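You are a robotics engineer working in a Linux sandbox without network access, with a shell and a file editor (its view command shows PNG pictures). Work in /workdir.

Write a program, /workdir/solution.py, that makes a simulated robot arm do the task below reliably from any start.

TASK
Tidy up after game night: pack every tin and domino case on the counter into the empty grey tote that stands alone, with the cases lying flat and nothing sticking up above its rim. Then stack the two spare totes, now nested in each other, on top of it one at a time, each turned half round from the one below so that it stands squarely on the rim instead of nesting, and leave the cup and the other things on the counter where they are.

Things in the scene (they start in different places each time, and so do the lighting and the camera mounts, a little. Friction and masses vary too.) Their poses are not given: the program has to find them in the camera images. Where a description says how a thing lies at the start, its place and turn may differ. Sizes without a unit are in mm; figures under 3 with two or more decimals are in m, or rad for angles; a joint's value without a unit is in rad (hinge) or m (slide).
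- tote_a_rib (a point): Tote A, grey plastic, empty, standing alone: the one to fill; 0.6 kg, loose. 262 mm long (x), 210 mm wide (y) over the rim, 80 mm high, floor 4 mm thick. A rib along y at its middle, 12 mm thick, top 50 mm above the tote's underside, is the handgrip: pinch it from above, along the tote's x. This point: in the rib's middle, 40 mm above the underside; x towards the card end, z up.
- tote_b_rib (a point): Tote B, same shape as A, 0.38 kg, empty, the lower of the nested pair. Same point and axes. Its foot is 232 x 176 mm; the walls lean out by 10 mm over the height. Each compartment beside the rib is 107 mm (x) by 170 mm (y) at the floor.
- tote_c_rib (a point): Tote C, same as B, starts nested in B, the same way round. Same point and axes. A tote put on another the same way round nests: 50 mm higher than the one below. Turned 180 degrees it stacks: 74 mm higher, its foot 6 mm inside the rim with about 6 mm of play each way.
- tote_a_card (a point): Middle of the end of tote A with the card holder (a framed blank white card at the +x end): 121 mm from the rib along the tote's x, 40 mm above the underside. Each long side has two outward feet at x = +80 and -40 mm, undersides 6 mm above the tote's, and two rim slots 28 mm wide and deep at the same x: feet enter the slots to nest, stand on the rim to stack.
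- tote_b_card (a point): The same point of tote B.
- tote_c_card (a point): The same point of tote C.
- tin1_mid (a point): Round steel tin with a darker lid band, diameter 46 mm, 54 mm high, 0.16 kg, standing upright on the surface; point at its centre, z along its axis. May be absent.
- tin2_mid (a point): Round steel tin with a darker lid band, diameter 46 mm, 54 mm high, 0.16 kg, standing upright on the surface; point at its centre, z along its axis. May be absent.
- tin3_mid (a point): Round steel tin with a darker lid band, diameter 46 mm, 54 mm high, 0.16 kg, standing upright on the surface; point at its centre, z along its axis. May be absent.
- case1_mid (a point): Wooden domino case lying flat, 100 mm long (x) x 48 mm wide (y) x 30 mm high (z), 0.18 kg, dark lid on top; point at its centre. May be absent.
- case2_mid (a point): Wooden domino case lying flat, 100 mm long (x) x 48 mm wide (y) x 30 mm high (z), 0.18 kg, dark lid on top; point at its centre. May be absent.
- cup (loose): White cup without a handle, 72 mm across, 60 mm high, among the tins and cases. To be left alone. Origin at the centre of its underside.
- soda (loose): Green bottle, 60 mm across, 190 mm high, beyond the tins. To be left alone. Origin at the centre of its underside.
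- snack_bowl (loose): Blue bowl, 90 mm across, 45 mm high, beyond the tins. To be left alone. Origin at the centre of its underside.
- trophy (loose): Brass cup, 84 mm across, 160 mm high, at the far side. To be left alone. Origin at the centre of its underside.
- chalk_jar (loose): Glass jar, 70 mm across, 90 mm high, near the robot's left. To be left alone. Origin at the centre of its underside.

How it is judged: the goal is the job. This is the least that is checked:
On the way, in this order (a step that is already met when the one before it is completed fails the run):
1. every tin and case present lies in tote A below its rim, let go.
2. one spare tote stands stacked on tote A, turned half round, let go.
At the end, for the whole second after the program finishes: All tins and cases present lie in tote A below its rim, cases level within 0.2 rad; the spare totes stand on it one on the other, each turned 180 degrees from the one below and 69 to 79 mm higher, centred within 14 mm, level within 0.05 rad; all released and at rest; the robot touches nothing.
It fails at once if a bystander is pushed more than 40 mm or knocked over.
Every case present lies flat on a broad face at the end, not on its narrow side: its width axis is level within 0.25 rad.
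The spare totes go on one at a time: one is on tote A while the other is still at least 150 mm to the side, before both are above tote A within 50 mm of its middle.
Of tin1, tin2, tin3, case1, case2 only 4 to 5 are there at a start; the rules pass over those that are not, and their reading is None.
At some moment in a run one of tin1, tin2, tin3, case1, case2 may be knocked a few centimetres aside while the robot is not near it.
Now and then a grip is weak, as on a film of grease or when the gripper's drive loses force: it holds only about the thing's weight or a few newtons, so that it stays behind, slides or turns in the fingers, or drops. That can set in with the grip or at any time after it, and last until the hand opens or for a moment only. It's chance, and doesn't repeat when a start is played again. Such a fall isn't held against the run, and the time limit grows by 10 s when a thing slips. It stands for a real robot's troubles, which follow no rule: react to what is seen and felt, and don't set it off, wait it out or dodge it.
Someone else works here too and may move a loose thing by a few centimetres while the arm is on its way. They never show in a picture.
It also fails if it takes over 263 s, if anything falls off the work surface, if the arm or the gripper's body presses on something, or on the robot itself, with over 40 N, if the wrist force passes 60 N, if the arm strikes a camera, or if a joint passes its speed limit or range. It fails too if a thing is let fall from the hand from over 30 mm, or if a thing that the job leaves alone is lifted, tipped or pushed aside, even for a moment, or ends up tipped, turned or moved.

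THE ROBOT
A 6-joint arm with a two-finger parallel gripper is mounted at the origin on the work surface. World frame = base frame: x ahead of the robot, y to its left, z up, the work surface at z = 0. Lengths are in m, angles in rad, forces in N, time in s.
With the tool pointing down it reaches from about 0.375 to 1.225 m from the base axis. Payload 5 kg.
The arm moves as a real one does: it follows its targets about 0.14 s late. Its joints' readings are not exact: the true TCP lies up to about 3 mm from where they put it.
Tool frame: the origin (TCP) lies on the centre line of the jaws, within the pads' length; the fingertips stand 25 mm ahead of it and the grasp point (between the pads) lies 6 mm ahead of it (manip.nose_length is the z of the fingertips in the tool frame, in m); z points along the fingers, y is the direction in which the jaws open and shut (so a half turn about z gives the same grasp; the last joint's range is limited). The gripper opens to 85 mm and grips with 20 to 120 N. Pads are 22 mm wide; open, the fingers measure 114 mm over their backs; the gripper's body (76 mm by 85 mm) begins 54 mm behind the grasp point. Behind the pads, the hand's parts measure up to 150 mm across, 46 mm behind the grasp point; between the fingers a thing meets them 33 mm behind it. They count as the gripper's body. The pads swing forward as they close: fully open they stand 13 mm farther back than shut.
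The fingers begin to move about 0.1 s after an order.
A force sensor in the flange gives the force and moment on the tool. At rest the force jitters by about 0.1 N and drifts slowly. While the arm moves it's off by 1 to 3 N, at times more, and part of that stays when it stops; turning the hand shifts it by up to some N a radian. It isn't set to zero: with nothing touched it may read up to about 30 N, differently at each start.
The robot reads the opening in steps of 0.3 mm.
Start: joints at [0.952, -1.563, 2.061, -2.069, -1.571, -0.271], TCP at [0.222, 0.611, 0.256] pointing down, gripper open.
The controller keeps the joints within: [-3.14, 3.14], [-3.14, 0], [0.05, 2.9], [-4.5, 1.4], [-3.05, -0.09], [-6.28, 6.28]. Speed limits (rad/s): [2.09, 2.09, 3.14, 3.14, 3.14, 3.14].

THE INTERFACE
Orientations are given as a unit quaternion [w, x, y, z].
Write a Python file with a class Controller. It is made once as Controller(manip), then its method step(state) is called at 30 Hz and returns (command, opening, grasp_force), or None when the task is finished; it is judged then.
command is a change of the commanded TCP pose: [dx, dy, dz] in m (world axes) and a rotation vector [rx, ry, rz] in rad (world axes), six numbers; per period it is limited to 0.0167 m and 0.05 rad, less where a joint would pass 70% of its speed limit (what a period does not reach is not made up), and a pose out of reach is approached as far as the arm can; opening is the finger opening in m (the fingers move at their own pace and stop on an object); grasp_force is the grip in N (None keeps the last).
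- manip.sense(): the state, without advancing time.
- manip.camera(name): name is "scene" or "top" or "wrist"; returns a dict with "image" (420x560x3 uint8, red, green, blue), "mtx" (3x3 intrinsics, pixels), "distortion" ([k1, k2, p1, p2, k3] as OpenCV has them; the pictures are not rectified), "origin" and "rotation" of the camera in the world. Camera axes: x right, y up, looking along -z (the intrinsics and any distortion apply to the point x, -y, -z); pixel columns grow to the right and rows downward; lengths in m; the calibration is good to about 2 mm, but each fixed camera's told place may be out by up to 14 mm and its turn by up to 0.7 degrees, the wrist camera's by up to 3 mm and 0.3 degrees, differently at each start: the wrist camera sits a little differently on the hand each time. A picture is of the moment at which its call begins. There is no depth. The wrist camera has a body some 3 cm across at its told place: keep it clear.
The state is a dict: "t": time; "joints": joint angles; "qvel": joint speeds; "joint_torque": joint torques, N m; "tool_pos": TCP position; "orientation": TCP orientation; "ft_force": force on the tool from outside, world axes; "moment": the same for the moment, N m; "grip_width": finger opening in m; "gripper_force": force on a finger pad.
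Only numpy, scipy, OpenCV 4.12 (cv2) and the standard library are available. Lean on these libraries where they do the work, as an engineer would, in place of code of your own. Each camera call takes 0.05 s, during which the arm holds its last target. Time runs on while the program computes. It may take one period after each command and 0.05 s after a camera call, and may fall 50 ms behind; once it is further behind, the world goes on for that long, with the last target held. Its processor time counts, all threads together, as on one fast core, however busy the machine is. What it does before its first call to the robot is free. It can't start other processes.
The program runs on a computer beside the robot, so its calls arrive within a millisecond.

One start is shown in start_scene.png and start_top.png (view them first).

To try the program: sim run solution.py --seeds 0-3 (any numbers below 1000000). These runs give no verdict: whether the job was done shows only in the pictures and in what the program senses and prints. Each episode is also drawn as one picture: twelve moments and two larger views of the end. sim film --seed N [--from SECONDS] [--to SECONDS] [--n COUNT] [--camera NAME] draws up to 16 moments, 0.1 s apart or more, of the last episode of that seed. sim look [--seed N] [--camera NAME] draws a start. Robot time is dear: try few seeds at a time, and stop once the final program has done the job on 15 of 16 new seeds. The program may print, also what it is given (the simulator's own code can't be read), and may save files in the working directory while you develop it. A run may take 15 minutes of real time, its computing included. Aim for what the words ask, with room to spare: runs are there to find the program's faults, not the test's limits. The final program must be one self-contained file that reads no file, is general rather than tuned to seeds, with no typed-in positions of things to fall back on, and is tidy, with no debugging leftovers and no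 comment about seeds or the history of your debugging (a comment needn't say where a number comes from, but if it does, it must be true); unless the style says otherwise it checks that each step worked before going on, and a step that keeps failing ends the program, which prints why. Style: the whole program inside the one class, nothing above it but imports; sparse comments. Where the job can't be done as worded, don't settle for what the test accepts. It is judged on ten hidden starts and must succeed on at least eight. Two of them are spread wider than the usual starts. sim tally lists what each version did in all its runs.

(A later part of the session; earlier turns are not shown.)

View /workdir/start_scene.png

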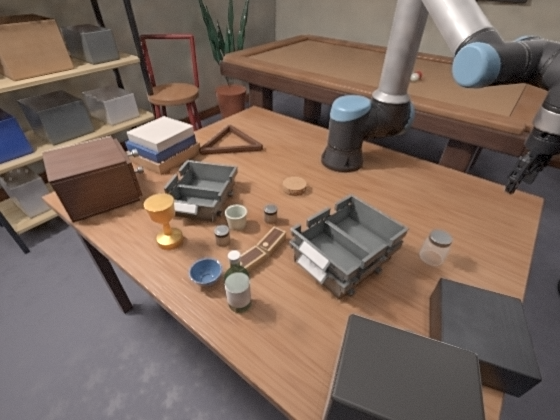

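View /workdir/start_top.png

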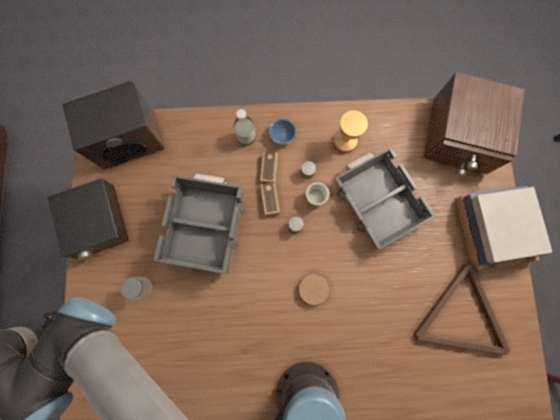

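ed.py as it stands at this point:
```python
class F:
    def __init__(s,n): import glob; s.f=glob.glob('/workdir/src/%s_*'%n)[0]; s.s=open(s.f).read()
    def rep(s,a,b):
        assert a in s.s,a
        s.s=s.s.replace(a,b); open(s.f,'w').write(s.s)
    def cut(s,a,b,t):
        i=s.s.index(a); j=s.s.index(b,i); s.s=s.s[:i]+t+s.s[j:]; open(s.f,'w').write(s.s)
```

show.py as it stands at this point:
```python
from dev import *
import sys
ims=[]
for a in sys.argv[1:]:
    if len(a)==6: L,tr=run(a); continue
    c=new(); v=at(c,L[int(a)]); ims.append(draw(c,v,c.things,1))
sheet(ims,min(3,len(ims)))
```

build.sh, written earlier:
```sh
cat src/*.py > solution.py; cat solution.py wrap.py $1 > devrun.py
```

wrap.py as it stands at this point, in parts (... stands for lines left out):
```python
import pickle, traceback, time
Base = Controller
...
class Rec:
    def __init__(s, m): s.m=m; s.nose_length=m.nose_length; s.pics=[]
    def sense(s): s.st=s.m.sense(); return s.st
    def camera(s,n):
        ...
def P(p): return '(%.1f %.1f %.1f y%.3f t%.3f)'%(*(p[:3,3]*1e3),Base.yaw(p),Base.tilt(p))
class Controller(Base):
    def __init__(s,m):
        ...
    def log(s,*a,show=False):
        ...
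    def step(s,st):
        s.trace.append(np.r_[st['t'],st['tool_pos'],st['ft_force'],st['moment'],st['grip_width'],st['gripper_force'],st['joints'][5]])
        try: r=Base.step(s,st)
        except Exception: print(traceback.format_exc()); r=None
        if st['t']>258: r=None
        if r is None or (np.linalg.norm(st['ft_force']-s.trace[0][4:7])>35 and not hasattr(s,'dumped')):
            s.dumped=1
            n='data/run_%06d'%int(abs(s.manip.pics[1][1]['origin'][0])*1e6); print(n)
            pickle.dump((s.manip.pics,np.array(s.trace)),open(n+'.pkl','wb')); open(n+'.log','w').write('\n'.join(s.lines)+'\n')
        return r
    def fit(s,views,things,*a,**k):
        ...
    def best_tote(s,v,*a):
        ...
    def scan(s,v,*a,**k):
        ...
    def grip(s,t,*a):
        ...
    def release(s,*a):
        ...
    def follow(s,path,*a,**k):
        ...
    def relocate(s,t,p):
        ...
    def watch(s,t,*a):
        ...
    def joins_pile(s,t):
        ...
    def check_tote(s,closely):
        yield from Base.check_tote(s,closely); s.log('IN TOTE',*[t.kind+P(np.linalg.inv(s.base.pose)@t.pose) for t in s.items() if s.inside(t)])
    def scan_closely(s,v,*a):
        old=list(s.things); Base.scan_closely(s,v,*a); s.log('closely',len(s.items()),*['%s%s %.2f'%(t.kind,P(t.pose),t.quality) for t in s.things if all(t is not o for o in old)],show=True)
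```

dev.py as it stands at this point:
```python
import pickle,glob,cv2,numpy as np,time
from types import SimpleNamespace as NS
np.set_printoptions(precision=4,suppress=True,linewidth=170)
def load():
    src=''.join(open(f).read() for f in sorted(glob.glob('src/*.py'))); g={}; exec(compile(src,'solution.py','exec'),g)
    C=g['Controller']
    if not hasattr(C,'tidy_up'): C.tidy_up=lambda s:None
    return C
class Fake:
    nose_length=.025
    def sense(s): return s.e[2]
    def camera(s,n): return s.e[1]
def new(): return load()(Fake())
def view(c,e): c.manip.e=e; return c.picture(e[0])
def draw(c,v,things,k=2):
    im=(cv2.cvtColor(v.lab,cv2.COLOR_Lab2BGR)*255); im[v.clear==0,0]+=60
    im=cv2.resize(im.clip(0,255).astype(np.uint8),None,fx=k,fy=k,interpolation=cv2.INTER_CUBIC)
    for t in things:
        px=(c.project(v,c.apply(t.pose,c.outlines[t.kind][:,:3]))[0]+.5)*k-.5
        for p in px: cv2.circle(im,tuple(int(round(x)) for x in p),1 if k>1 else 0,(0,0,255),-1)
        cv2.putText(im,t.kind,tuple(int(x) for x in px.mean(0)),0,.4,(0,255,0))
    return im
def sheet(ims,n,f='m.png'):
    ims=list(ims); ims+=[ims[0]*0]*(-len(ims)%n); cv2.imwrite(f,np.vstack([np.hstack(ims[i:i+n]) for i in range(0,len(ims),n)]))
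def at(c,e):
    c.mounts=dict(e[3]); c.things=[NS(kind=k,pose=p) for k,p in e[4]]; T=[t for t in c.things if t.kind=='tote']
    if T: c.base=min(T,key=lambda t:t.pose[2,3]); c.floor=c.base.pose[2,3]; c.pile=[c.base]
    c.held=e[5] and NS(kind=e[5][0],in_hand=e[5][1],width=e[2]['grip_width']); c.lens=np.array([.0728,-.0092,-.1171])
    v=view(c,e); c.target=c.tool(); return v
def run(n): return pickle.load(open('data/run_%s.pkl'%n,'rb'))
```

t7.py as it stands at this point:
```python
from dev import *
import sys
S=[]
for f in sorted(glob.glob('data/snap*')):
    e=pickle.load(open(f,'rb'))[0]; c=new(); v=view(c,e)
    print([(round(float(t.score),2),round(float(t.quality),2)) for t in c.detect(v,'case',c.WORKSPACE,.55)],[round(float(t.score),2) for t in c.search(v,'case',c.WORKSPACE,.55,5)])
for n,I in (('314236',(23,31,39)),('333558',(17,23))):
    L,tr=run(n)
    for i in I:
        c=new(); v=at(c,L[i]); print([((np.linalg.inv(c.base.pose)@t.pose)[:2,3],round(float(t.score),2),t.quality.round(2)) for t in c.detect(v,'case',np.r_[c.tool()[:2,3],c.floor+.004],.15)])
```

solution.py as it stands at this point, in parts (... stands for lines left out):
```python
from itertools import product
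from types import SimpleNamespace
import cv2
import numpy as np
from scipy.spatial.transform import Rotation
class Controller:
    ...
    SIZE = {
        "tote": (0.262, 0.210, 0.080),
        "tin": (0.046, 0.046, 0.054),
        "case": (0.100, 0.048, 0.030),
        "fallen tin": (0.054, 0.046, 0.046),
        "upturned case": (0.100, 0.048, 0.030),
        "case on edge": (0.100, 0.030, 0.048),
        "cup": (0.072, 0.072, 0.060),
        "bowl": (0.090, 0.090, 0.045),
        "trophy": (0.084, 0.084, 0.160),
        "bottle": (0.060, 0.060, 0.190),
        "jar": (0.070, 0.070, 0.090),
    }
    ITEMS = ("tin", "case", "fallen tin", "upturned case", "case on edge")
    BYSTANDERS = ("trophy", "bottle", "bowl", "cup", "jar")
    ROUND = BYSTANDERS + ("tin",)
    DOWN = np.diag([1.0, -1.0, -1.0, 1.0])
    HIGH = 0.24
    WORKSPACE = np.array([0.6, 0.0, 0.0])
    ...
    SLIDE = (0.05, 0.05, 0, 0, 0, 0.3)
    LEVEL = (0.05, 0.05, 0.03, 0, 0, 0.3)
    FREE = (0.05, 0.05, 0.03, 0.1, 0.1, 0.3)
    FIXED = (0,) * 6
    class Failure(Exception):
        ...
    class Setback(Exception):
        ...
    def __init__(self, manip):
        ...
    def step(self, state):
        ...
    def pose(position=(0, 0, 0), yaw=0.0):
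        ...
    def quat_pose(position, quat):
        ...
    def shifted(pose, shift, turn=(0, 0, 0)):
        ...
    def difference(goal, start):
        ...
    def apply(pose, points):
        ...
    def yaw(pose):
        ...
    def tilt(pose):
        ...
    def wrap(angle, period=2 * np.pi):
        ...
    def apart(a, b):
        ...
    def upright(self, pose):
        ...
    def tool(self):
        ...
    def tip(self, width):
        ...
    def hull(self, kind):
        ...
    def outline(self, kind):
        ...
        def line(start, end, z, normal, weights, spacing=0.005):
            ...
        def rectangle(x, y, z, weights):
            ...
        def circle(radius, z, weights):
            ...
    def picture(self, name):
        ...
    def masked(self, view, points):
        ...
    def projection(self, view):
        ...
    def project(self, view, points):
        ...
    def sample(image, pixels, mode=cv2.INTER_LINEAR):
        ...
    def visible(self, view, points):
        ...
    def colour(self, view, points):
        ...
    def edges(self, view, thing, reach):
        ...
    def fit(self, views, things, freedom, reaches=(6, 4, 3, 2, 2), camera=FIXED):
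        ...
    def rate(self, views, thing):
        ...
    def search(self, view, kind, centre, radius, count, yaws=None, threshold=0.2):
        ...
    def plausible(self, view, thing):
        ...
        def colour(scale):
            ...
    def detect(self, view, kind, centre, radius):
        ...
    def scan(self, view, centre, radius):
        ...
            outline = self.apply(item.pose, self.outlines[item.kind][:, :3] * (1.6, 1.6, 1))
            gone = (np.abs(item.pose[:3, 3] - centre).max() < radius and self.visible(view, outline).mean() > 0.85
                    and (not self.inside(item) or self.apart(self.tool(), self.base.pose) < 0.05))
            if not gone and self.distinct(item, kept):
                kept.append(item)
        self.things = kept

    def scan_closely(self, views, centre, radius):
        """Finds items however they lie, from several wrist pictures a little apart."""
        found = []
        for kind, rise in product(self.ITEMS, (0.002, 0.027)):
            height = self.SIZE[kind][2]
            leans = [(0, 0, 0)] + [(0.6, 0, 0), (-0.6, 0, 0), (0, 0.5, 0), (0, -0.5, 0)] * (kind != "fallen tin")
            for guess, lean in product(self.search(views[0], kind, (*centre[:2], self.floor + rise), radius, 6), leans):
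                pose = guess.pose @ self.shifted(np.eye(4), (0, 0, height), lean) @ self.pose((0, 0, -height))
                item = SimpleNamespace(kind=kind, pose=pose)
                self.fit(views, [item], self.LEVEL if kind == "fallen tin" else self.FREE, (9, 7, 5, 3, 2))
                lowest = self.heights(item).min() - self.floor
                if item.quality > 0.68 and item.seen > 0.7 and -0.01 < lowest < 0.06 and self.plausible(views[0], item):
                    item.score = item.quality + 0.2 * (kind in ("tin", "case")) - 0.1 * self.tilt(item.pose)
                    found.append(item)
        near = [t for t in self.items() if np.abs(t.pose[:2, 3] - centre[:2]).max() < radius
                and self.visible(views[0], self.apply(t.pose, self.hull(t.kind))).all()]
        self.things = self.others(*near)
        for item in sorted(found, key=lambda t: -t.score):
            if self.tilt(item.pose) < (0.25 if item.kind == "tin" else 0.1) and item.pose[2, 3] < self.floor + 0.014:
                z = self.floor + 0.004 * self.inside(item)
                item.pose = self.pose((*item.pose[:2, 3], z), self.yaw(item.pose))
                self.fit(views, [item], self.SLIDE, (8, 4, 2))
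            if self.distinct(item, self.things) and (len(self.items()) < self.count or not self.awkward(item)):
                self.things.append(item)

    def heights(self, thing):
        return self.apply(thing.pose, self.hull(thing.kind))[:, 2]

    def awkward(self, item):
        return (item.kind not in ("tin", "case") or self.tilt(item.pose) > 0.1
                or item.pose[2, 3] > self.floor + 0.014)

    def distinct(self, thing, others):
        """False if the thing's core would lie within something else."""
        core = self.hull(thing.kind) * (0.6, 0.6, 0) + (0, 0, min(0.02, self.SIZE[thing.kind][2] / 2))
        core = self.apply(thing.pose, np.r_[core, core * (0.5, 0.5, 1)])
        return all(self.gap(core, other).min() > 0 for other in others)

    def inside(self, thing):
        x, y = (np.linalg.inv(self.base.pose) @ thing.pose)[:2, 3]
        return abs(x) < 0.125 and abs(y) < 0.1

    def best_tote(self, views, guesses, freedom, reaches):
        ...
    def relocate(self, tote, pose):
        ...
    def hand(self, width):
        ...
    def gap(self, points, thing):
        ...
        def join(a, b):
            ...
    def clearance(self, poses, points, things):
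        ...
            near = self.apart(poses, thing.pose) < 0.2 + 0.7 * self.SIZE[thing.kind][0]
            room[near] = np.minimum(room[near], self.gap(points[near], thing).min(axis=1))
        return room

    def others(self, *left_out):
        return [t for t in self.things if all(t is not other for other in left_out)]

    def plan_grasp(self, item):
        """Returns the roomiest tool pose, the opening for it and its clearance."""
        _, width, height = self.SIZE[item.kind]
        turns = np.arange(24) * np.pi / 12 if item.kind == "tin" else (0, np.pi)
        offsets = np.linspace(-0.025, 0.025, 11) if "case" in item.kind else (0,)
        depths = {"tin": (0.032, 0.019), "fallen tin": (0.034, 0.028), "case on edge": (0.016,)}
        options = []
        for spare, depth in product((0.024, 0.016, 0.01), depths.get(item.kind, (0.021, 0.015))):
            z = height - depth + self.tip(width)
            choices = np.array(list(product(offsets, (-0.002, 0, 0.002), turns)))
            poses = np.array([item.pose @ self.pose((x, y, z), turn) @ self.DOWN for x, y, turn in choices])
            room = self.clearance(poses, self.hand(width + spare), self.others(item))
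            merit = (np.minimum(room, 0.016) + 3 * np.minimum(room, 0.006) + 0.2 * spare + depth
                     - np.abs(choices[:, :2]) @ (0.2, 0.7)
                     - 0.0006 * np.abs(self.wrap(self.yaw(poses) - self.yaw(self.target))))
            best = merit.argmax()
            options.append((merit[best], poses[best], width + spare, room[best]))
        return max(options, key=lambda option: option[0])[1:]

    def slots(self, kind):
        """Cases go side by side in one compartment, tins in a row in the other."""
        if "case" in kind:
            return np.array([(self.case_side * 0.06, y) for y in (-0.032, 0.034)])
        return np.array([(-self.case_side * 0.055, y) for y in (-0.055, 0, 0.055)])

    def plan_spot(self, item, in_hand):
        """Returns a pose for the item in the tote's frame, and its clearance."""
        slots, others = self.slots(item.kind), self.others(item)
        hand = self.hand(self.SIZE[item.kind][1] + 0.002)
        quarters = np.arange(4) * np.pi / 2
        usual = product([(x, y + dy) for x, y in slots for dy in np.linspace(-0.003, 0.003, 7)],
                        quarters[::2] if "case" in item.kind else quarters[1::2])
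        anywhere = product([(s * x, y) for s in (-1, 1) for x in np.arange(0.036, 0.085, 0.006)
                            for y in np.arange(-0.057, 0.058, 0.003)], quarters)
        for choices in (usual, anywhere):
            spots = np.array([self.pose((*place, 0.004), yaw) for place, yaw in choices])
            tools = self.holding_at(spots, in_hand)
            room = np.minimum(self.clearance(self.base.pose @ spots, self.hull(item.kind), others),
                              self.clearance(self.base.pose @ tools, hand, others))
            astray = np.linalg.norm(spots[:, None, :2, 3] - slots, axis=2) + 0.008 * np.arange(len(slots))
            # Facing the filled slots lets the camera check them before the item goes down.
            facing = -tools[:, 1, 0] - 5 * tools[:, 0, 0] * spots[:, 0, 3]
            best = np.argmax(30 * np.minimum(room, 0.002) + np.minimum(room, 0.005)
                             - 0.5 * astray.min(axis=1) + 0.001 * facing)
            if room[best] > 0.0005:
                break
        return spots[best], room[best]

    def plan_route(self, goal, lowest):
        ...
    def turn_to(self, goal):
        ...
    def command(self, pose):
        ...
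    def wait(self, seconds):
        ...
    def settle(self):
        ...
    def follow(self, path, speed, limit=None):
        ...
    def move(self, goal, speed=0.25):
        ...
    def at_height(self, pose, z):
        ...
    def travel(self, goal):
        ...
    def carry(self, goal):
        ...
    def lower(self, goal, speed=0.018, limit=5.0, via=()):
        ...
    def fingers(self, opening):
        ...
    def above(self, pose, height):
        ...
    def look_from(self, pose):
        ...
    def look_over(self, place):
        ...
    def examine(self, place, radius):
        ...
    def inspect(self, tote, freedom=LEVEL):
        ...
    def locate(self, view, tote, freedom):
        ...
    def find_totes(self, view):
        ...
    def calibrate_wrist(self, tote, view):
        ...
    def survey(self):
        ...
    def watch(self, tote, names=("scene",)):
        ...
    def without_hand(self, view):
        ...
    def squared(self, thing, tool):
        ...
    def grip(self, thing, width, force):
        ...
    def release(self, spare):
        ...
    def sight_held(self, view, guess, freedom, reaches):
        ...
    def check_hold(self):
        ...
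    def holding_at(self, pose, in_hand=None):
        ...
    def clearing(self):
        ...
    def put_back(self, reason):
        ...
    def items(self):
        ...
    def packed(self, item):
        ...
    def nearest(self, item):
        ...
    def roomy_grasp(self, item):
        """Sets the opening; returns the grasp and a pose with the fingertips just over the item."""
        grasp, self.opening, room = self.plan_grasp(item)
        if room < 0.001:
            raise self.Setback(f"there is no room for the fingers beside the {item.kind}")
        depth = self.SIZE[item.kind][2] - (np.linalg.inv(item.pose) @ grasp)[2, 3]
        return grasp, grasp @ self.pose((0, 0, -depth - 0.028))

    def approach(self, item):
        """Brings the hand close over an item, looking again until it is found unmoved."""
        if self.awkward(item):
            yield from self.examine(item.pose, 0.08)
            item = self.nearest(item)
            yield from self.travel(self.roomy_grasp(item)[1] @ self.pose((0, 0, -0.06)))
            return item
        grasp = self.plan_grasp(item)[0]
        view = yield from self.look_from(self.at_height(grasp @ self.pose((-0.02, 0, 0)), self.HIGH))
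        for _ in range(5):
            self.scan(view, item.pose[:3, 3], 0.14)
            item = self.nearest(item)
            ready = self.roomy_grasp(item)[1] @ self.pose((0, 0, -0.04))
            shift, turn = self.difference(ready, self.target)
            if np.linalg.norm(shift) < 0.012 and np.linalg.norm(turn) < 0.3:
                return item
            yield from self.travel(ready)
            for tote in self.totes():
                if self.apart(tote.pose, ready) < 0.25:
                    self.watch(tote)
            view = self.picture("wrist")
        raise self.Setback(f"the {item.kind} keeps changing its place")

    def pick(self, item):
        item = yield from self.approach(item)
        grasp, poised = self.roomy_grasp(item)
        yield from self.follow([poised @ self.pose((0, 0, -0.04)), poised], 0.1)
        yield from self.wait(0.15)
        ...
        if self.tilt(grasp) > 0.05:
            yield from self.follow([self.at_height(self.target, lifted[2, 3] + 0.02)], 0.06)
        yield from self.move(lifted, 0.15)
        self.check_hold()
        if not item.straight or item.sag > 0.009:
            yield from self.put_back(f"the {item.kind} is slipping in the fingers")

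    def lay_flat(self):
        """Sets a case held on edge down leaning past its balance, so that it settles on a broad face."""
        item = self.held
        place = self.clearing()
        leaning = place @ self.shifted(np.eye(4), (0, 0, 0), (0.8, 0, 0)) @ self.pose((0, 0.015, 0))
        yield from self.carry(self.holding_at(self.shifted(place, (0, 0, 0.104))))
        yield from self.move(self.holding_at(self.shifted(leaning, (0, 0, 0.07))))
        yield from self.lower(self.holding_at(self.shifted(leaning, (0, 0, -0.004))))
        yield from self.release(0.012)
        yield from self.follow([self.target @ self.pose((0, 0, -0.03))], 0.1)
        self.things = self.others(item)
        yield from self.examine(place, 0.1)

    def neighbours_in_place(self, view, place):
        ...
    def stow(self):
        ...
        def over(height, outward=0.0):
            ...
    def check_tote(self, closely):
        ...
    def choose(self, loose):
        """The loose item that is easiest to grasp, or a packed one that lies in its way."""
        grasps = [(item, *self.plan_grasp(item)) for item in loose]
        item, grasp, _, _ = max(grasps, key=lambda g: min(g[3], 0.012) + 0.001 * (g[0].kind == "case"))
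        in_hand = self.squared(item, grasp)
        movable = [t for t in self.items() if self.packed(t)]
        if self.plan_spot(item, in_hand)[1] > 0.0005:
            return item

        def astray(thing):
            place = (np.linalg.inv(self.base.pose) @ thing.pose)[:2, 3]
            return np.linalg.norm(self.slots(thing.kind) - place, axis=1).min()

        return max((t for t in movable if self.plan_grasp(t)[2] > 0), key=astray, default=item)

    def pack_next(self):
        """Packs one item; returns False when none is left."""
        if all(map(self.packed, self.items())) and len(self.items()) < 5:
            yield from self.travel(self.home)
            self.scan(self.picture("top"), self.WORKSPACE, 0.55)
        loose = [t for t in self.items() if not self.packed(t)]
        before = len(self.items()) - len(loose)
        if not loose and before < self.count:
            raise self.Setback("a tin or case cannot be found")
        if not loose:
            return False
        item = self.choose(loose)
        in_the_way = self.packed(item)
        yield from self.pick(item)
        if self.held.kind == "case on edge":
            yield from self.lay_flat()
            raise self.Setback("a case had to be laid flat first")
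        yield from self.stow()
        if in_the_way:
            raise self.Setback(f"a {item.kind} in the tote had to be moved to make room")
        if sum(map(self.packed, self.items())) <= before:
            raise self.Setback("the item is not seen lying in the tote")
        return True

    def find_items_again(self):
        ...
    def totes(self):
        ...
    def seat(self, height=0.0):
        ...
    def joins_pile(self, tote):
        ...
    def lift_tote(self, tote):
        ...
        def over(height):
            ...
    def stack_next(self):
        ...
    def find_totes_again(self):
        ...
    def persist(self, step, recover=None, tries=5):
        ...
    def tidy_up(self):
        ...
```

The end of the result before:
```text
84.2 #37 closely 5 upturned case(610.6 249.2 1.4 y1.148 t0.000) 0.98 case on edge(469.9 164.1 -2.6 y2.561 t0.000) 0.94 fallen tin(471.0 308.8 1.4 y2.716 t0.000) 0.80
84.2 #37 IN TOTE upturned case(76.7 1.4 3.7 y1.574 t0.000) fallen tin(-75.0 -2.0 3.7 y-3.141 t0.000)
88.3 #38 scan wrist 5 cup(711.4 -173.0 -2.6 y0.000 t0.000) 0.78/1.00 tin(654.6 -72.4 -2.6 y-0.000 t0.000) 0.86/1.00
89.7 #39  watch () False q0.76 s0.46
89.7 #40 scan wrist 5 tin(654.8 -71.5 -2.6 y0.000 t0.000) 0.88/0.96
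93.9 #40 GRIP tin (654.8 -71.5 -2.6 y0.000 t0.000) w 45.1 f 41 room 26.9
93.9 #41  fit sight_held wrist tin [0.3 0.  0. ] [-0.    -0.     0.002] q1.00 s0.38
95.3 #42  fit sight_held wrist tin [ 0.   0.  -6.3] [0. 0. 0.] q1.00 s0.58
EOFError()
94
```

```bash
cd /workdir; python3 - <<'E'
from ed import F
f=F('b')
f.cut("    def scan_closely","    def heights",'''    def scan_closely(self, views, centre, radius):
        """Finds items however they lie, from several wrist pictures a little apart."""
        near = [t for t in self.items() if np.abs(t.pose[:2, 3] - centre[:2]).max() < radius
                and self.visible(views[0], self.apply(t.pose, self.hull(t.kind))).all()]
        guesses = [SimpleNamespace(kind=t.kind, pose=t.pose) for t in near]
        for kind, rise in product(self.ITEMS, (0.002, 0.027)):
            top = np.array([0, 0, self.SIZE[kind][2]])
            leans = [(0, 0, 0)]
            if rise > 0.01 and kind in ("tin", "case", "upturned case"):
                leans += [(0.6, 0, 0), (-0.6, 0, 0), (0, 0.5, 0), (0, -0.5, 0)]
            for peak in self.search(views[0], kind, (*centre[:2], self.floor + rise), radius, 10):
                if self.plausible(views[0], peak):
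                    poses = [peak.pose @ self.shifted(np.eye(4), top, lean) @ self.pose(-top) for lean in leans]
                    guesses += [SimpleNamespace(kind=kind, pose=pose) for pose in poses]
        found = []
        for item in guesses:
            freedom = self.LEVEL if item.kind == "fallen tin" else self.FREE
            self.fit(views[:1], [item], freedom, (7, 4))
            if item.quality > 0.5:
                self.fit(views, [item], freedom, (9, 7, 5, 3, 2))
            lowest = self.heights(item).min() - self.floor
            if item.quality > 0.72 and item.seen > 0.6 and -0.012 < lowest < 0.06 and self.plausible(views[0], item):
                item.score = item.quality + 0.2 * (item.kind in ("tin", "case")) - 0.1 * self.tilt(item.pose)
                found.append(item)
        self.things = self.others(*near)
        for item in sorted(found, key=lambda t: -t.score):
            if self.tilt(item.pose) < (0.1 if item.kind == "case" else 0.2) and item.pose[2, 3] < self.floor + 0.014:
                item.pose = self.at_height(self.upright(item.pose), self.floor + 0.004 * self.inside(item))
                self.fit(views, [item], self.SLIDE, (8, 4, 2))
            if self.distinct(item, self.things) and (len(self.items()) < self.count or not self.awkward(item)):
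                self.things.append(item)
        for item in near:
            self.rate(views, item)
            if item.quality > 0.45 and self.distinct(item, self.things) and len(self.items()) < self.count:
                self.things.append(item)

''')
f=F('c')
f.rep('''    def plan_grasp(self, item):
''','''    def plan_grasp(self, item, pose=None):
''')
f.rep('''        _, width, height = self.SIZE[item.kind]
''','''        _, width, height = self.SIZE[item.kind]
        pose = item.pose if pose is None else pose
''')
f.rep("[item.pose @ self.pose((x, y, z), turn)","[pose @ self.pose((x, y, z), turn)")
f.rep('''    def slots(self''','''    def plan_nudge(self, item):
        """Returns the start and end of a push with shut fingers that frees a hemmed-in item."""
        others, hand, hull = self.others(item), self.hand(0.0), self.hull(item.kind)
        bystanders = [t for t in others if t.kind in self.BYSTANDERS]
        sides = 12 if item.kind == "tin" else 4
        for distance, side in product((0.02, 0.04, 0.07, 0.1, 0.13), range(sides)):
            heading = self.upright(item.pose) @ self.pose(yaw=2 * np.pi * side / sides)
            shifts = np.outer(np.linspace(0, distance, 8), heading[:3, 0])
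            track = np.array([self.shifted(item.pose, shift) for shift in shifts])
            room, safety = self.clearance(track, hull, others), self.clearance(track, hull, bystanders)
            if (room.min() < min(room[0], 0) - 0.003 or safety.min() < min(safety[0], 0.015)
                    or self.plan_grasp(item, track[-1])[2] < 0.005):
                continue
            behind = (-self.SIZE[item.kind][side % 2] / 2 - 0.021, 0, 0.012 + self.tip(0.0))
            for quarter in (1, 3, 0, 2):
                start = heading @ self.pose(behind, quarter * np.pi / 2) @ self.DOWN
                path = np.array([self.shifted(start, shift * (1 + 0.01 / distance)) for shift in shifts])
                if self.clearance(path, hand, others).min() > 0.003:
                    return path[0], path[-1]
        raise self.Setback(f"there is no room for the fingers beside the {item.kind}")

    def slots(self''')
f=F('e')
f.rep('''        grasp, self.opening, room = self.plan_grasp(item)
        if room < 0.001:
            raise self.Setback(f"there is no room for the fingers beside the {item.kind}")
''','''        grasp, self.opening, room = self.plan_grasp(item)
        if room < 0.001:
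            raise self.Setback(f"the {item.kind} is hemmed in")
''')
f.rep('''    def lay_flat(self''','''    def nudge(self, item):
        start, end = self.plan_nudge(item)
        self.opening = 0.0
        yield from self.travel(self.shifted(start, (0, 0, 0.07)))
        if (yield from self.lower(start)):
            raise self.Setback(f"the fingers met something behind the {item.kind}")
        yield from self.follow([end], 0.04, limit=8.0)
        shift = self.difference(self.target, start)[0]
        yield from self.follow([self.shifted(self.target, -0.15 * shift)], 0.04)
        item.pose = self.shifted(item.pose, 0.9 * shift)

    def lay_flat(self''')
f.cut("    def approach","            ready =",'''    def look_at(self, item):
        if self.awkward(item):
            yield from self.examine(item.pose, 0.08)
        else:
            grasp = self.plan_grasp(item)[0]
            view = yield from self.look_from(self.at_height(grasp @ self.pose((-0.02, 0, 0)), self.HIGH))
            self.scan(view, item.pose[:3, 3], 0.14)
        return self.nearest(item)

    def approach(self, item):
        """Brings the hand close over an item, looking again until it is found unmoved."""
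        item = yield from self.look_at(item)
        if self.plan_grasp(item)[2] < (0.001 if self.inside(item) else 0.0025):
            yield from self.nudge(item)
            item = yield from self.look_at(item)
        for _ in range(4):
''')
f.cut("            shift, turn = self.difference(ready","        raise self.Setback(f\"the {item.kind} keeps",'''            yield from self.travel(ready)
            if self.awkward(item):
                return item
            for tote in self.totes():
                if self.apart(tote.pose, ready) < 0.25:
                    self.watch(tote)
            self.scan(self.picture("wrist"), item.pose[:3, 3], 0.14)
            item = self.nearest(item)
            shift, turn = self.difference(self.roomy_grasp(item)[1], ready)
            if np.hypot(*shift[:2]) < 0.012 and np.linalg.norm(turn) < 0.3:
                return item
''')
f.cut("        in_hand = self.squared(item, grasp)","    def pack_next",'''        in_hand, things = self.squared(item, grasp), self.things
        if item.kind == "case on edge" or self.plan_spot(item, in_hand)[1] > 0.0005:
            return item

        def astray(thing):
            place = (np.linalg.inv(self.base.pose) @ thing.pose)[:2, 3]
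            return np.linalg.norm(self.slots(thing.kind) - place, axis=1).min()

        for other in sorted(filter(self.packed, self.items()), key=astray, reverse=True):
            if self.plan_grasp(other)[2] > 0.001 and self.plan_spot(item, in_hand, other)[1] > 0.0005:
                return other
        return item

''')
f.rep("in_hand, things = self.squared(item, grasp), self.things","in_hand = self.squared(item, grasp)")
f=F('c')
f.rep("def plan_spot(self, item, in_hand):","def plan_spot(self, item, in_hand, *ignored):"); f.rep("self.slots(item.kind), self.others(item)","self.slots(item.kind), self.others(item, *ignored)")
s=open('wrap.py').read()
s=s.replace("pickle.dump((s.manip.pics,","pickle.dump(([(e[0],{**e[1],'image':cv2.imencode('.jpg',e[1]['image'],[1,98,7,0x111111])[1]},*e[2:]) for e in s.manip.pics],")
open('wrap.py','w').write(s)
s=open('dev.py').read()
s=s.replace("def camera(s,n): return s.e[1]","def camera(s,n): return s.e[1] if s.e[1]['image'].ndim==3 else {**s.e[1],'image':cv2.imdecode(s.e[1]['image'],1)}")
open('dev.py','w').write(s)
E
sed -i "s/(('314236',(23,31,39)),('333558',(17,23)))/(('333558',(17,23)),)/" t7.py; python3 t7.py; python3 - <<'E'
from dev import *
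L,_=run('inj001')
for i in (16,28,37,46,49,80,83,86):
    c=new(); V=[at(c,L[j]) for j in (i-2,i-1,i)]; c.count=9; c.things=c.others(*c.items()); t0=time.time(); c.scan_closely(V,L[i-2][2]['tool_pos'],.2)
    print(i,round(time.time()-t0,1),[(t.kind,t.pose[:3,3].round(3).tolist(),round(float(t.quality),2)) for t in c.items()])
    if i==49:
      for t in c.items():
        print(t.kind,c.plan_grasp(t)[2])
        if c.plan_grasp(t)[2]<.002:
            try: print([p[:3,3] for p in c.plan_nudge(t)])
            except Exception as e: print(e)
E
sh build.sh; time sim run devrun.py --seeds 8-11
```

```text
[(0.67, 0.95), (0.67, 0.84), (0.52, 0.81)] [0.67, 0.67, 0.63, 0.52, 0.51]
[(0.68, 0.86), (0.58, 0.89)] [0.68, 0.58, 0.56, 0.51, 0.5]
[(0.61, 0.83), (0.51, 0.78)] [0.61, 0.51, 0.47, 0.47, 0.43]
[(0.77, 1.0), (0.69, 0.97), (0.51, 0.89)] [0.77, 0.69, 0.51, 0.48, 0.45]
[(0.64, 0.98), (0.61, 1.0)] [0.64, 0.63, 0.61, 0.51, 0.5]
[(0.76, 1.0), (0.51, 0.88)] [0.76, 0.53, 0.52, 0.51, 0.46]
[(0.72, 0.98), (0.53, 0.83)] [0.72, 0.67, 0.57, 0.53, 0.53]
[(0.65, 0.98), (0.57, 0.86)] [0.65, 0.57, 0.57, 0.54, 0.48]
[(0.64, 0.94), (0.51, 0.73)] [0.64, 0.58, 0.51, 0.5, 0.5]
[(0.63, 0.92)] [0.63, 0.54, 0.53, 0.49, 0.45]
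[(0.62, 0.84)] [0.62, 0.51, 0.48, 0.47, 0.45]
[(0.72, 0.97), (0.7, 0.95)] [0.72, 0.7, 0.44, 0.44, 0.42]
[(array([ 0.2959, -0.3683]), 0.68, np.float64(0.84)), (array([ 0.199 , -0.5079]), 0.52, np.float64(0.78)), (array([ 0.1903, -0.4966]), 0.51, np.float64(0.79))]
[(array([ 0.0679, -0.0524]), 0.83, np.float64(0.94)), (array([0.0646, 0.035 ]), 0.68, np.float64(0.84)), (array([ 0.0943, -0.0524]), 0.52, np.float64(0.75))]
16 1.5 [('upturned case', [0.611, 0.248, 0.001], 0.92)]
28 1.4 [('tin', [0.398, 0.08, -0.003], 0.97), ('case on edge', [0.47, 0.165, -0.003], 0.87)]
37 1.5 [('tin', [0.399, 0.079, -0.002], 0.94), ('upturned case', [0.611, 0.249, 0.002], 0.98), ('case on edge', [0.47, 0.164, -0.002], 0.94), ('fallen tin', [0.471, 0.309, 0.002], 0.78)]
46 1.5 [('tin', [0.441, 0.066, -0.002], 0.98), ('tin', [0.397, 0.079, -0.002], 0.96), ('upturned case', [0.611, 0.249, 0.002], 0.98), ('case on edge', [0.47, 0.164, -0.002], 0.95), ('fallen tin', [0.471, 0.309, 0.002], 0.82)]
49 1.5 [('tin', [0.396, 0.079, -0.002], 0.99), ('tin', [0.44, 0.067, -0.002], 0.97), ('upturned case', [0.61, 0.249, 0.002], 1.0), ('case on edge', [0.469, 0.164, -0.002], 0.91), ('fallen tin', [0.471, 0.309, 0.002], 0.76)]
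tin 0.022161345496446938
tin 0.017430477350870693
upturned case -0.0032907271418865236
there is no room for the fingers beside the upturned case
case on edge -0.0024019649582936176
there is no room for the fingers beside the case on edge
fallen tin 0.010805268108152365
80 1.5 [('tin', [0.514, 0.352, 0.002], 1.0), ('tin', [0.47, 0.252, 0.002], 1.0), ('upturned case', [0.611, 0.248, 0.002], 0.96)]
83 1.6 [('tin', [0.513, 0.353, 0.002], 1.0), ('tin', [0.47, 0.252, 0.002], 1.0), ('upturned case', [0.611, 0.249, 0.002], 0.98), ('case on edge', [0.468, 0.161, -0.002], 0.67), ('fallen tin', [0.472, 0.309, 0.002], 0.78)]
86 1.4 [('tin', [0.467, 0.251, 0.002], 1.0), ('case on edge', [0.468, 0.163, -0.002], 0.78), ('upturned case', [0.608, 0.248, 0.002], 1.0)]
seed 8: ran (183.47 s, 9.0 s of it while the program computed)
  peaks (forces smoothed over 0.04 s; joint_speed as a share of its limit): {'wrist_N': 13.73, 'joint_speed': 0.42}; upsets: ['case1 knocked at 15.1 s', 'tin1 was moved 16 mm at 20.9 s']
  printed:
    Trying again at 26 s: the case slipped out of the fingers.
    31.4 #15 closely 3
    35.6 #18 closely 4 tin(461.7 50.4 -3.0 y0.003 t0.000) 1.00 tin(581.0 32.6 -3.0 y-0.016 t0.000) 1.00 case(485.6 -20.3 -3.0 y-0.045 t0.000) 0.90
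    Trying again at 131 s: the tote slipped out of the fingers.
    155.7 #58 SEAT (1.2 1.5 -0.0 y-0.001 t0.005)
    182.0 #65 SEAT (-1.7 -1.0 -0.1 y-0.001 t0.006)
    Done: everything is packed and both spare totes are stacked.
    data/run_355381
seed 9: ran (151.65 s, 5.27 s of it while the program computed)
  peaks (forces smoothed over 0.04 s; joint_speed as a share of its limit): {'wrist_N': 15.94, 'joint_speed': 0.56}; upsets: ['case1 knocked at 37.9 s', 'tin1 was moved 22 mm at 39.6 s']
  printed:
    124.4 #45 SEAT (0.0 1.2 0.5 y0.001 t0.005)
    150.2 #52 SEAT (1.2 -2.5 -0.3 y-0.001 t0.012)
    Done: everything is packed and both spare totes are stacked.
    data/run_339035
seed 10: ran (157.83 s, 5.28 s of it while the program computed)
  peaks (forces smoothed over 0.04 s; joint_speed as a share of its limit): {'wrist_N': 16.91, 'joint_speed': 0.57}; upsets: ['tin3 knocked at 15.7 s']
  printed:
    130.4 #45 SEAT (0.3 1.5 1.2 y0.002 t0.005)
    156.3 #52 SEAT (-0.4 -2.9 0.1 y0.002 t0.014)
    Done: everything is packed and both spare totes are stacked.
    data/run_361018
seed 11: ran (208.44 s, 31.04 s of it while the program computed)
  peaks (forces smoothed over 0.04 s; joint_speed as a share of its limit): {'wrist_N': 16.7, 'joint_speed': 0.45}; upsets: ['tin3 knocked at 26.3 s']
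  printed:
    Trying again at 40 s: there is no room for the fingers beside the tin.
    Trying again at 83 s: there is no room for the fingers beside the tin.
    88.9 #37 closely 4 tin(486.8 -402.4 -1.0 y-0.102 t0.000) 1.00 tin(518.2 -353.6 -1.0 y-0.009 t0.000) 1.00 case(406.2 -321.4 6.6 y2.564 t0.108) 0.88
    93.8 #40 closely 4 tin(743.4 101.5 -5.0 y0.025 t0.000) 0.99
    98.8 #43 closely 4 tin(742.8 101.5 -5.0 y-0.258 t0.000) 1.00
    104.4 #46 closely 4 case(406.1 -324.2 8.6 y2.557 t0.169) 0.84
    127.1 #54 closely 4 tin(485.3 -401.9 -1.0 y-0.090 t0.000) 1.00 tin(517.0 -353.3 -1.0 y-0.005 t0.000) 1.00 case(403.5 -314.7 -1.0 y2.541 t0.000) 0.84
    Trying again at 130 s: there is no room for the fingers beside the tin.
    136.0 #59 closely 4 tin(485.3 -401.9 -1.0 y-0.095 t0.000) 1.00 tin(517.0 -353.2 -1.0 y-0.129 t0.000) 0.99 case(403.5 -314.8 -1.0 y2.540 t0.000) 0.84
    141.0 #62 closely 4 tin(743.4 101.5 -5.0 y-0.042 t0.000) 1.00
    146.2 #65 closely 4 tin(742.8 101.5 -5.0 y-0.280 t0.000) 1.00
    Trying again at 149 s: there is no room for the fingers beside the tin.
    155.2 #70 closely 4 tin(485.3 -401.9 -1.0 y-0.109 t0.000) 1.00 tin(517.0 -353.3 -1.0 y-0.012 t0.000) 0.99 case(409.2 -318.6 -1.0 y2.542 t0.000) 0.82
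    160.2 #73 closely 4 tin(743.5 101.5 -5.0 y-0.056 t0.000) 0.99
    165.2 #76 closely 4 tin(742.8 101.5 -5.0 y-0.289 t0.000) 1.00
    Trying again at 168 s: there is no room for the fingers beside the tin.
    174.3 #81 closely 4 tin(485.3 -401.9 -1.0 y-0.100 t0.000) 1.00 tin(517.0 -353.3 -1.0 y-0.007 t0.000) 1.00 case(403.5 -314.7 -1.0 y2.541 t0.000) 0.84
    179.3 #84 closely 4 tin(743.6 101.5 -5.0 y-0.047 t0.000) 1.00
    184.2 #87 closely 4 tin(742.8 101.5 -5.0 y-0.282 t0.000) 1.00
    Trying again at 187 s: there is no room for the fingers beside the tin.
    193.1 #92 closely 4 tin(485.3 -401.9 -1.0 y-0.088 t0.000) 1.00 tin(517.0 -353.3 -1.0 y-0.008 t0.000) 1.00 case(409.2 -318.6 -1.0 y2.541 t0.000) 0.82
    198.2 #95 closely 4 tin(743.5 101.4 -5.0 y-0.041 t0.000) 0.99
    203.2 #98 closely 4 tin(742.8 101.5 -5.0 y-0.278 t0.000) 1.00
    Giving up: there is no room for the fingers beside the tin.
    data/run_326204
seed 8 drawn, picture: /workdir/pics/film_24_8.png
seed 9 drawn, picture: /workdir/pics/film_24_9.png
seed 10 drawn, picture: /workdir/pics/film_24_10.png
seed 11 drawn, picture: /workdir/pics/film_24_11.png
4 run

real	3m32.449s
user	0m0.027s
sys	0m0.009s
```

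```bash
cd /workdir; grep -v "tote top" data/run_326204.log | head -40 | cut -c1-700; python3 show.py 326204 7 8 16 41 66 68; grep -hE "IN TOTE|RELEASE" data/run_355381.log data/run_339035.log data/run_361018.log | cut -c1-200; grep -h sight data/run_355381.log data/run_339035.log data/run_361018.log | cut -c1-100
```

View /workdir/m.png

```text
4.0 #2  tote wrist (471.3 -327.2 -3.8 y-0.582 t0.000) q0.84 s1.00
8.1 #4  fit calibrate_wrist wrist tote [ 1.1  4.2 -1.2] [ 0.  0. -0.] q0.89 s0.87
8.1 #4  mount (array([-0.    , -0.003 , -0.0001]), array([ 0.0026, -0.0029, -0.001 ]))
10.7 #5  tote wrist (503.4 294.1 45.4 y-2.148 t0.000) q0.86 s1.00
13.0 #6  fit survey scene tote [0. 0. 0.] [0. 0. 0.] q0.98 s1.00
13.0 #6  fit survey scene tote [0. 0. 0.] [0. 0. 0.] q0.83 s1.00
13.0 #6  mount (array([0.0046, 0.0032, 0.0008]), array([-0.0064,  0.0006,  0.0043]))
13.0 #7  fit survey top tote [0. 0. 0.] [0. 0. 0.] q0.87 s1.00
13.0 #7  fit survey top tote [0. 0. 0.] [0. 0. 0.] q0.93 s1.00
13.0 #7  mount (array([ 0.0011, -0.0115,  0.0067]), array([ 0.0013, -0.0009,  0.0035]))
13.0 #7 scan top 5 trophy(765.5 -137.3 -5.0 y-0.000 t0.000) 0.76/1.00 bottle(798.5 122.8 -5.0 y0.000 t0.000) 0.83/0.85 bowl(841.7 22.2 -5.0 y-0.000 t0.000) 0.77/0.96 cup(644.5 179.9 -5.0 y-0.000 t0.000) 0.86/0.92 jar(345.6 513.1 -5.0 y-0.000 t0.000) 0.64/0.92 tin(693.4 88.4 -5.0 y0.000 t0.000) 0.88/1.00 tin(440.4 -90.6 -5.0 y-0.000 t0.000) 0.85/1.00 tin(541.9 85.0 -5.0 y0.000 t0.000) 0.84/1.00 case(714.3 -17.4 -5.0 y2.949 t0.000) 0.61/0.86 tin(856.5 136.6 -5.0 y0.000 t0.000) 0.51/0.73
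16.5 #8 scan wrist 5 cup(644.6 179.8 -5.0 y0.000 t0.000) 0.95/1.00 bowl(839.6 21.3 -5.0 y0.000 t0.000) 0.91/0.98 tin(541.7 83.7 -5.0 y-0.000 t0.000) 0.93/1.00 tin(693.6 88.9 -5.0 y0.000 t0.000) 0.91/1.00 case(714.3 -17.2 -5.0 y2.952 t0.000) 0.72/0.88 tin(845.9 115.4 -5.0 y0.000 t0.000) 0.55/0.78
19.1 #9 scan wrist 5 tin(693.1 88.5 -5.0 y0.000 t0.000) 0.91/1.00 case(712.6 -16.4 -5.0 y2.953 t0.000) 0.68/0.94
20.5 #10 scan wrist 5 case(712.9 -15.7 -5.0 y2.952 t0.000) 0.64/0.98
24.1 #10 GRIP case (712.9 -15.7 -5.0 y2.952 t0.000) w 47.4 f 43 room 22.8
24.1 #11  fit sight_held wrist case [-0.1 -0.6  3.6] [-0.021  0.026  0.003] q1.00 s0.56
25.5 #12  fit sight_held wrist case [ 0.  -0.  -0.1] [-0.002 -0.002 -0.   ] q0.97 s0.56
28.3 #13  watch () False q0.77 s0.85
28.3 #14  fit sight_held wrist case [ 0.4 -0.2 -0.4] [-0.006 -0.012  0.   ] q1.00 s0.58
28.3 #14  fit stow wrist tote [1.7 0.2 0. ] [0.    0.    0.001] q0.94 s0.29
33.8 #14  touch 5.3 short
33.8 #14 RELEASE case (-59.5 -32.2 4.3 y-3.142 t0.001)
37.9 #15  tote wrist (472.1 -323.6 -4.6 y-0.583 t0.000) q0.91 s1.00
37.9 #15 scan wrist 5 case(409.7 -320.8 -1.0 y2.564 t0.000) 0.61/0.84
37.9 #15 IN TOTE case(-53.6 -32.0 3.7 y-3.137 t0.000)
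40.4 #16 scan wrist 5 cup(644.5 180.1 -5.0 y0.000 t0.000) 0.95/1.00 tin(743.2 101.8 -5.0 y-0.000 t0.000) 0.91/1.00
42.3 #17 scan wrist 5 cup(644.4 180.7 -5.0 y0.000 t0.000) 0.90/1.00 tin(541.5 84.6 -5.0 y-0.000 t0.000) 0.89/1.00
43.6 #18  watch () False q0.95 s1.00
43.7 #19 scan wrist 5 tin(541.4 84.9 -5.0 y0.000 t0.000) 0.89/0.98
47.8 #19 GRIP tin (541.4 84.9 -5.0 y0.000 t0.000) w 45.1 f 41 room 16.2
47.8 #20  fit sight_held wrist tin [0.2 0.1 0. ] [-0.     0.     0.002] q1.00 s0.31
49.2 #21  fit sight_held wrist tin [0.  0.  0.1] [0. 0. 0.] q1.00 s0.31
52.2 #22  watch () False q0.84 s0.93
52.3 #23  fit sight_held wrist tin [ 0.   0.  -0.3] [0. 0. 0.] q0.93 s0.31
52.3 #23  fit stow wrist tote [-1.3 -2.   0. ] [0.    0.    0.001] q0.70 s0.28
57.7 #23  touch 4.4 short
57.7 #23 RELEASE tin (55.4 -55.2 3.4 y-1.571 t0.001)
61.0 #24  tote wrist (472.0 -323.5 -4.6 y-0.582 t0.000) q0.90 s1.00
61.0 #24 scan wrist 5 tin(486.3 -402.6 -1.0 y-0.000 t0.000) 0.92/1.00 case(409.5 -320.9 -1.0 y2.562 t0.000) 0.61/0.84
61.0 #24 IN TOTE tin(55.5 -58.2 3.7 y0.582 t0.000) case(-53.5 -32.2 3.7 y-3.139 t0.000)
31.4 #15 IN TOTE
53.0 #24 RELEASE case (60.1 -32.2 3.6 y-3.142 t0.001)
57.2 #25 IN TOTE case(59.6 -32.5 3.9 y0.000 t0.000)
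74.4 #31 RELEASE tin (-54.9 -55.3 3.8 y-1.571 t0.001)
77.6 #32 IN TOTE tin(-55.3 -54.9 3.9 y-0.375 t0.000) case(59.5 -32.5 3.9 y0.004 t0.000)
94.4 #38 RELEASE tin (-54.9 -0.4 4.1 y-1.571 t0.001)
97.6 #39 IN TOTE tin(-55.3 -54.9 3.8 y-0.375 t0.000) tin(-55.5 -0.4 3.8 y-0.375 t0.000) case(59.5 -32.7 3.8 y0.002 t0.000)
114.3 #45 RELEASE tin (-54.9 54.6 3.7 y-1.571 t0.001)
117.6 #46 IN TOTE tin(-55.4 -0.1 3.8 y-0.375 t0.000) tin(-55.4 -54.9 3.8 y-0.375 t0.000) tin(-55.3 54.4 3.8 y-0.375 t0.000) case(59.5 -32.6 3.8 y0.002 t0.000)
152.4 #57 RELEASE tote (0.5 -0.4 74.0 y-3.142 t0.002)
177.8 #64 RELEASE tote (-0.2 0.5 74.6 y-3.142 t0.001)
32.7 #14 RELEASE case (-59.6 -32.1 4.3 y0.000 t0.001)
36.8 #15 IN TOTE case(-59.4 -33.1 3.9 y0.005 t0.000)
53.1 #21 RELEASE tin (55.2 -55.0 3.7 y-1.571 t0.001)
56.4 #22 IN TOTE tin(54.8 -55.2 3.9 y-0.274 t0.000) case(-61.7 -0.7 3.9 y-0.011 t0.000)
72.3 #29 RELEASE tin (55.4 -0.0 3.6 y-1.571 t0.001)
75.5 #30 IN TOTE tin(55.1 -54.9 3.8 y-0.273 t0.000) tin(54.4 -0.5 3.8 y-0.273 t0.000) case(-61.6 -0.7 3.8 y-0.010 t0.000)
92.2 #36 RELEASE tin (55.2 55.0 3.4 y-1.571 t0.001)
95.5 #37 IN TOTE tin(54.3 53.7 3.9 y-0.273 t0.000) tin(55.1 -54.9 3.9 y-0.273 t0.000) tin(54.6 -0.4 3.9 y-0.273 t0.000) case(-61.7 -0.7 3.9 y-0.011 t0.000)
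120.3 #44 RELEASE tote (0.2 -0.4 73.9 y-3.142 t0.001)
146.0 #51 RELEASE tote (-0.8 0.1 73.7 y-3.142 t0.002)
36.6 #15 RELEASE case (-59.9 -32.2 3.8 y3.142 t0.001)
40.8 #16 IN TOTE case(-60.0 -33.1 4.5 y-3.139 t0.000)
58.0 #22 RELEASE case (-59.7 33.8 4.9 y0.000 t0.001)
62.2 #23 IN TOTE case(-59.5 32.9 4.4 y-3.141 t0.000) case(-60.1 -32.9 4.4 y-3.140 t0.000)
78.9 #29 RELEASE tin (55.2 -55.2 4.3 y-1.571 t0.001)
82.2 #30 IN TOTE tin(54.8 -54.5 4.6 y0.215 t0.000) case(-59.7 32.8 4.6 y-3.136 t0.000) case(-60.0 -33.2 4.6 y-3.141 t0.000)
98.3 #36 RELEASE tin (55.2 -0.1 4.3 y-1.571 t0.001)
101.5 #37 IN TOTE tin(55.0 -54.1 4.7 y0.216 t0.000) tin(54.3 -0.3 4.7 y0.216 t0.000) case(-59.7 32.8 4.7 y-3.138 t0.000) case(-60.0 -33.1 4.7 y-3.137 t0.000)
126.3 #44 RELEASE tote (0.6 -0.4 73.8 y-3.142 t0.002)
152.2 #51 RELEASE tote (-0.6 0.5 73.4 y-3.142 t0.002)
25.1 #11  fit sight_held wrist case [1.7 0.3 3.3] [-0.01  -0.003 -0.   ] q1.00 s0.33
43.2 #21  fit sight_held wrist case [1.8 0.3 3.2] [-0.01  -0.006 -0.   ] q1.00 s0.33
44.7 #22  fit sight_held wrist case [-0.  -0.1 -0. ] [-0.006  0.001  0.   ] q1.00 s0.34
47.6 #24  fit sight_held wrist case [-0.   0.2 -0.1] [0.005 0.003 0.   ] q1.00 s0.34
64.9 #28  fit sight_held wrist tin [0.4 0.1 0. ] [-0.    -0.     0.002] q1.00 s0.38
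66.3 #29  fit sight_held wrist tin [0.  0.  0.1] [0. 0. 0.] q1.00 s0.38
69.1 #31  fit sight_held wrist tin [0. 0. 3.] [0. 0. 0.] q0.73 s0.31
85.2 #35  fit sight_held wrist tin [ 0.5 -0.2  0. ] [ 0.    -0.     0.001] q0.94 s0.38
86.6 #36  fit sight_held wrist tin [0.  0.  0.3] [0. 0. 0.] q1.00 s0.38
89.1 #38  fit sight_held wrist tin [0.  0.  0.1] [0. 0. 0.] q0.89 s0.38
105.3 #42  fit sight_held wrist tin [ 0.4 -0.   0. ] [0.    0.    0.002] q0.94 s0.38
106.7 #43  fit sight_held wrist tin [0.  0.  0.5] [0. 0. 0.] q1.00 s0.38
109.0 #45  fit sight_held wrist tin [0.  0.  0.5] [0. 0. 0.] q1.00 s0.38
24.0 #11  fit sight_held wrist case [ 1.1 -0.6  3.5] [-0.023 -0.004  0.002] q1.00 s0.59
25.4 #12  fit sight_held wrist case [ 0.1 -0.2 -0.1] [-0.006 -0.003 -0.   ] q1.00 s0.59
27.4 #14  fit sight_held wrist case [-0.  -0.  -0.1] [-0.001 -0.002  0.   ] q1.00 s0.59
44.3 #18  fit sight_held wrist tin [-1.7  0.4  0. ] [-0.    -0.    -0.004] q1.00 s0.40
45.7 #19  fit sight_held wrist tin [ 0.   0.  -0.9] [0. 0. 0.] q0.95 s0.42
47.8 #21  fit sight_held wrist tin [0.  0.  0.6] [0. 0. 0.] q0.88 s0.35
63.6 #26  fit sight_held wrist tin [-1.4  2.   0. ] [-0.     0.    -0.004] q0.83 s0.38
65.0 #27  fit sight_held wrist tin [ 0.   0.  -0.2] [0. 0. 0.] q0.94 s0.38
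66.9 #29  fit sight_held wrist tin [ 0.   0.  -0.2] [0. 0. 0.] q0.83 s0.38
82.9 #33  fit sight_held wrist tin [-0.3  2.3  0. ] [-0.  0.  0.] q0.94 s0.38
84.4 #34  fit sight_held wrist tin [ 0.   0.  -0.2] [0. 0. 0.] q0.94 s0.38
86.9 #36  fit sight_held wrist tin [ 0.   0.  13.9] [0. 0. 0.] q0.75 s0.21
26.3 #12  fit sight_held wrist case [-0.8  0.3  3. ] [0.009 0.005 0.002] q1.00 s0.58
27.7 #13  fit sight_held wrist case [ 0.1 -0.1  0. ] [-0.003 -0.002 -0.   ] q1.00 s0.58
31.3 #15  fit sight_held wrist case [-0.  0. -0.] [ 0.002 -0.    -0.   ] q1.00 s0.58
48.1 #19  fit sight_held wrist case [-0.3  0.9  1.7] [0.021 0.001 0.001] q1.00 s0.58
49.5 #20  fit sight_held wrist case [ 0.1  0.  -0.1] [ 0.001 -0.     0.   ] q1.00 s0.58
52.8 #22  fit sight_held wrist case [-0.2  0.3  0.5] [ 0.013  0.009 -0.   ] q1.00 s0.58
69.7 #26  fit sight_held wrist tin [-0.2 -0.   0. ] [0.    0.    0.004] q1.00 s0.38
71.2 #27  fit sight_held wrist tin [0. 0. 0.] [0. 0. 0.] q1.00 s0.38
73.7 #29  fit sight_held wrist tin [0.  0.  0.3] [0. 0. 0.] q1.00 s0.38
89.6 #33  fit sight_held wrist tin [0.  0.1 0. ] [0.    0.    0.001] q0.94 s0.38
91.0 #34  fit sight_held wrist tin [0. 0. 0.] [0. 0. 0.] q0.94 s0.38
93.0 #36  fit sight_held wrist tin [0.  0.  0.1] [0. 0. 0.] q0.94 s0.38
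```

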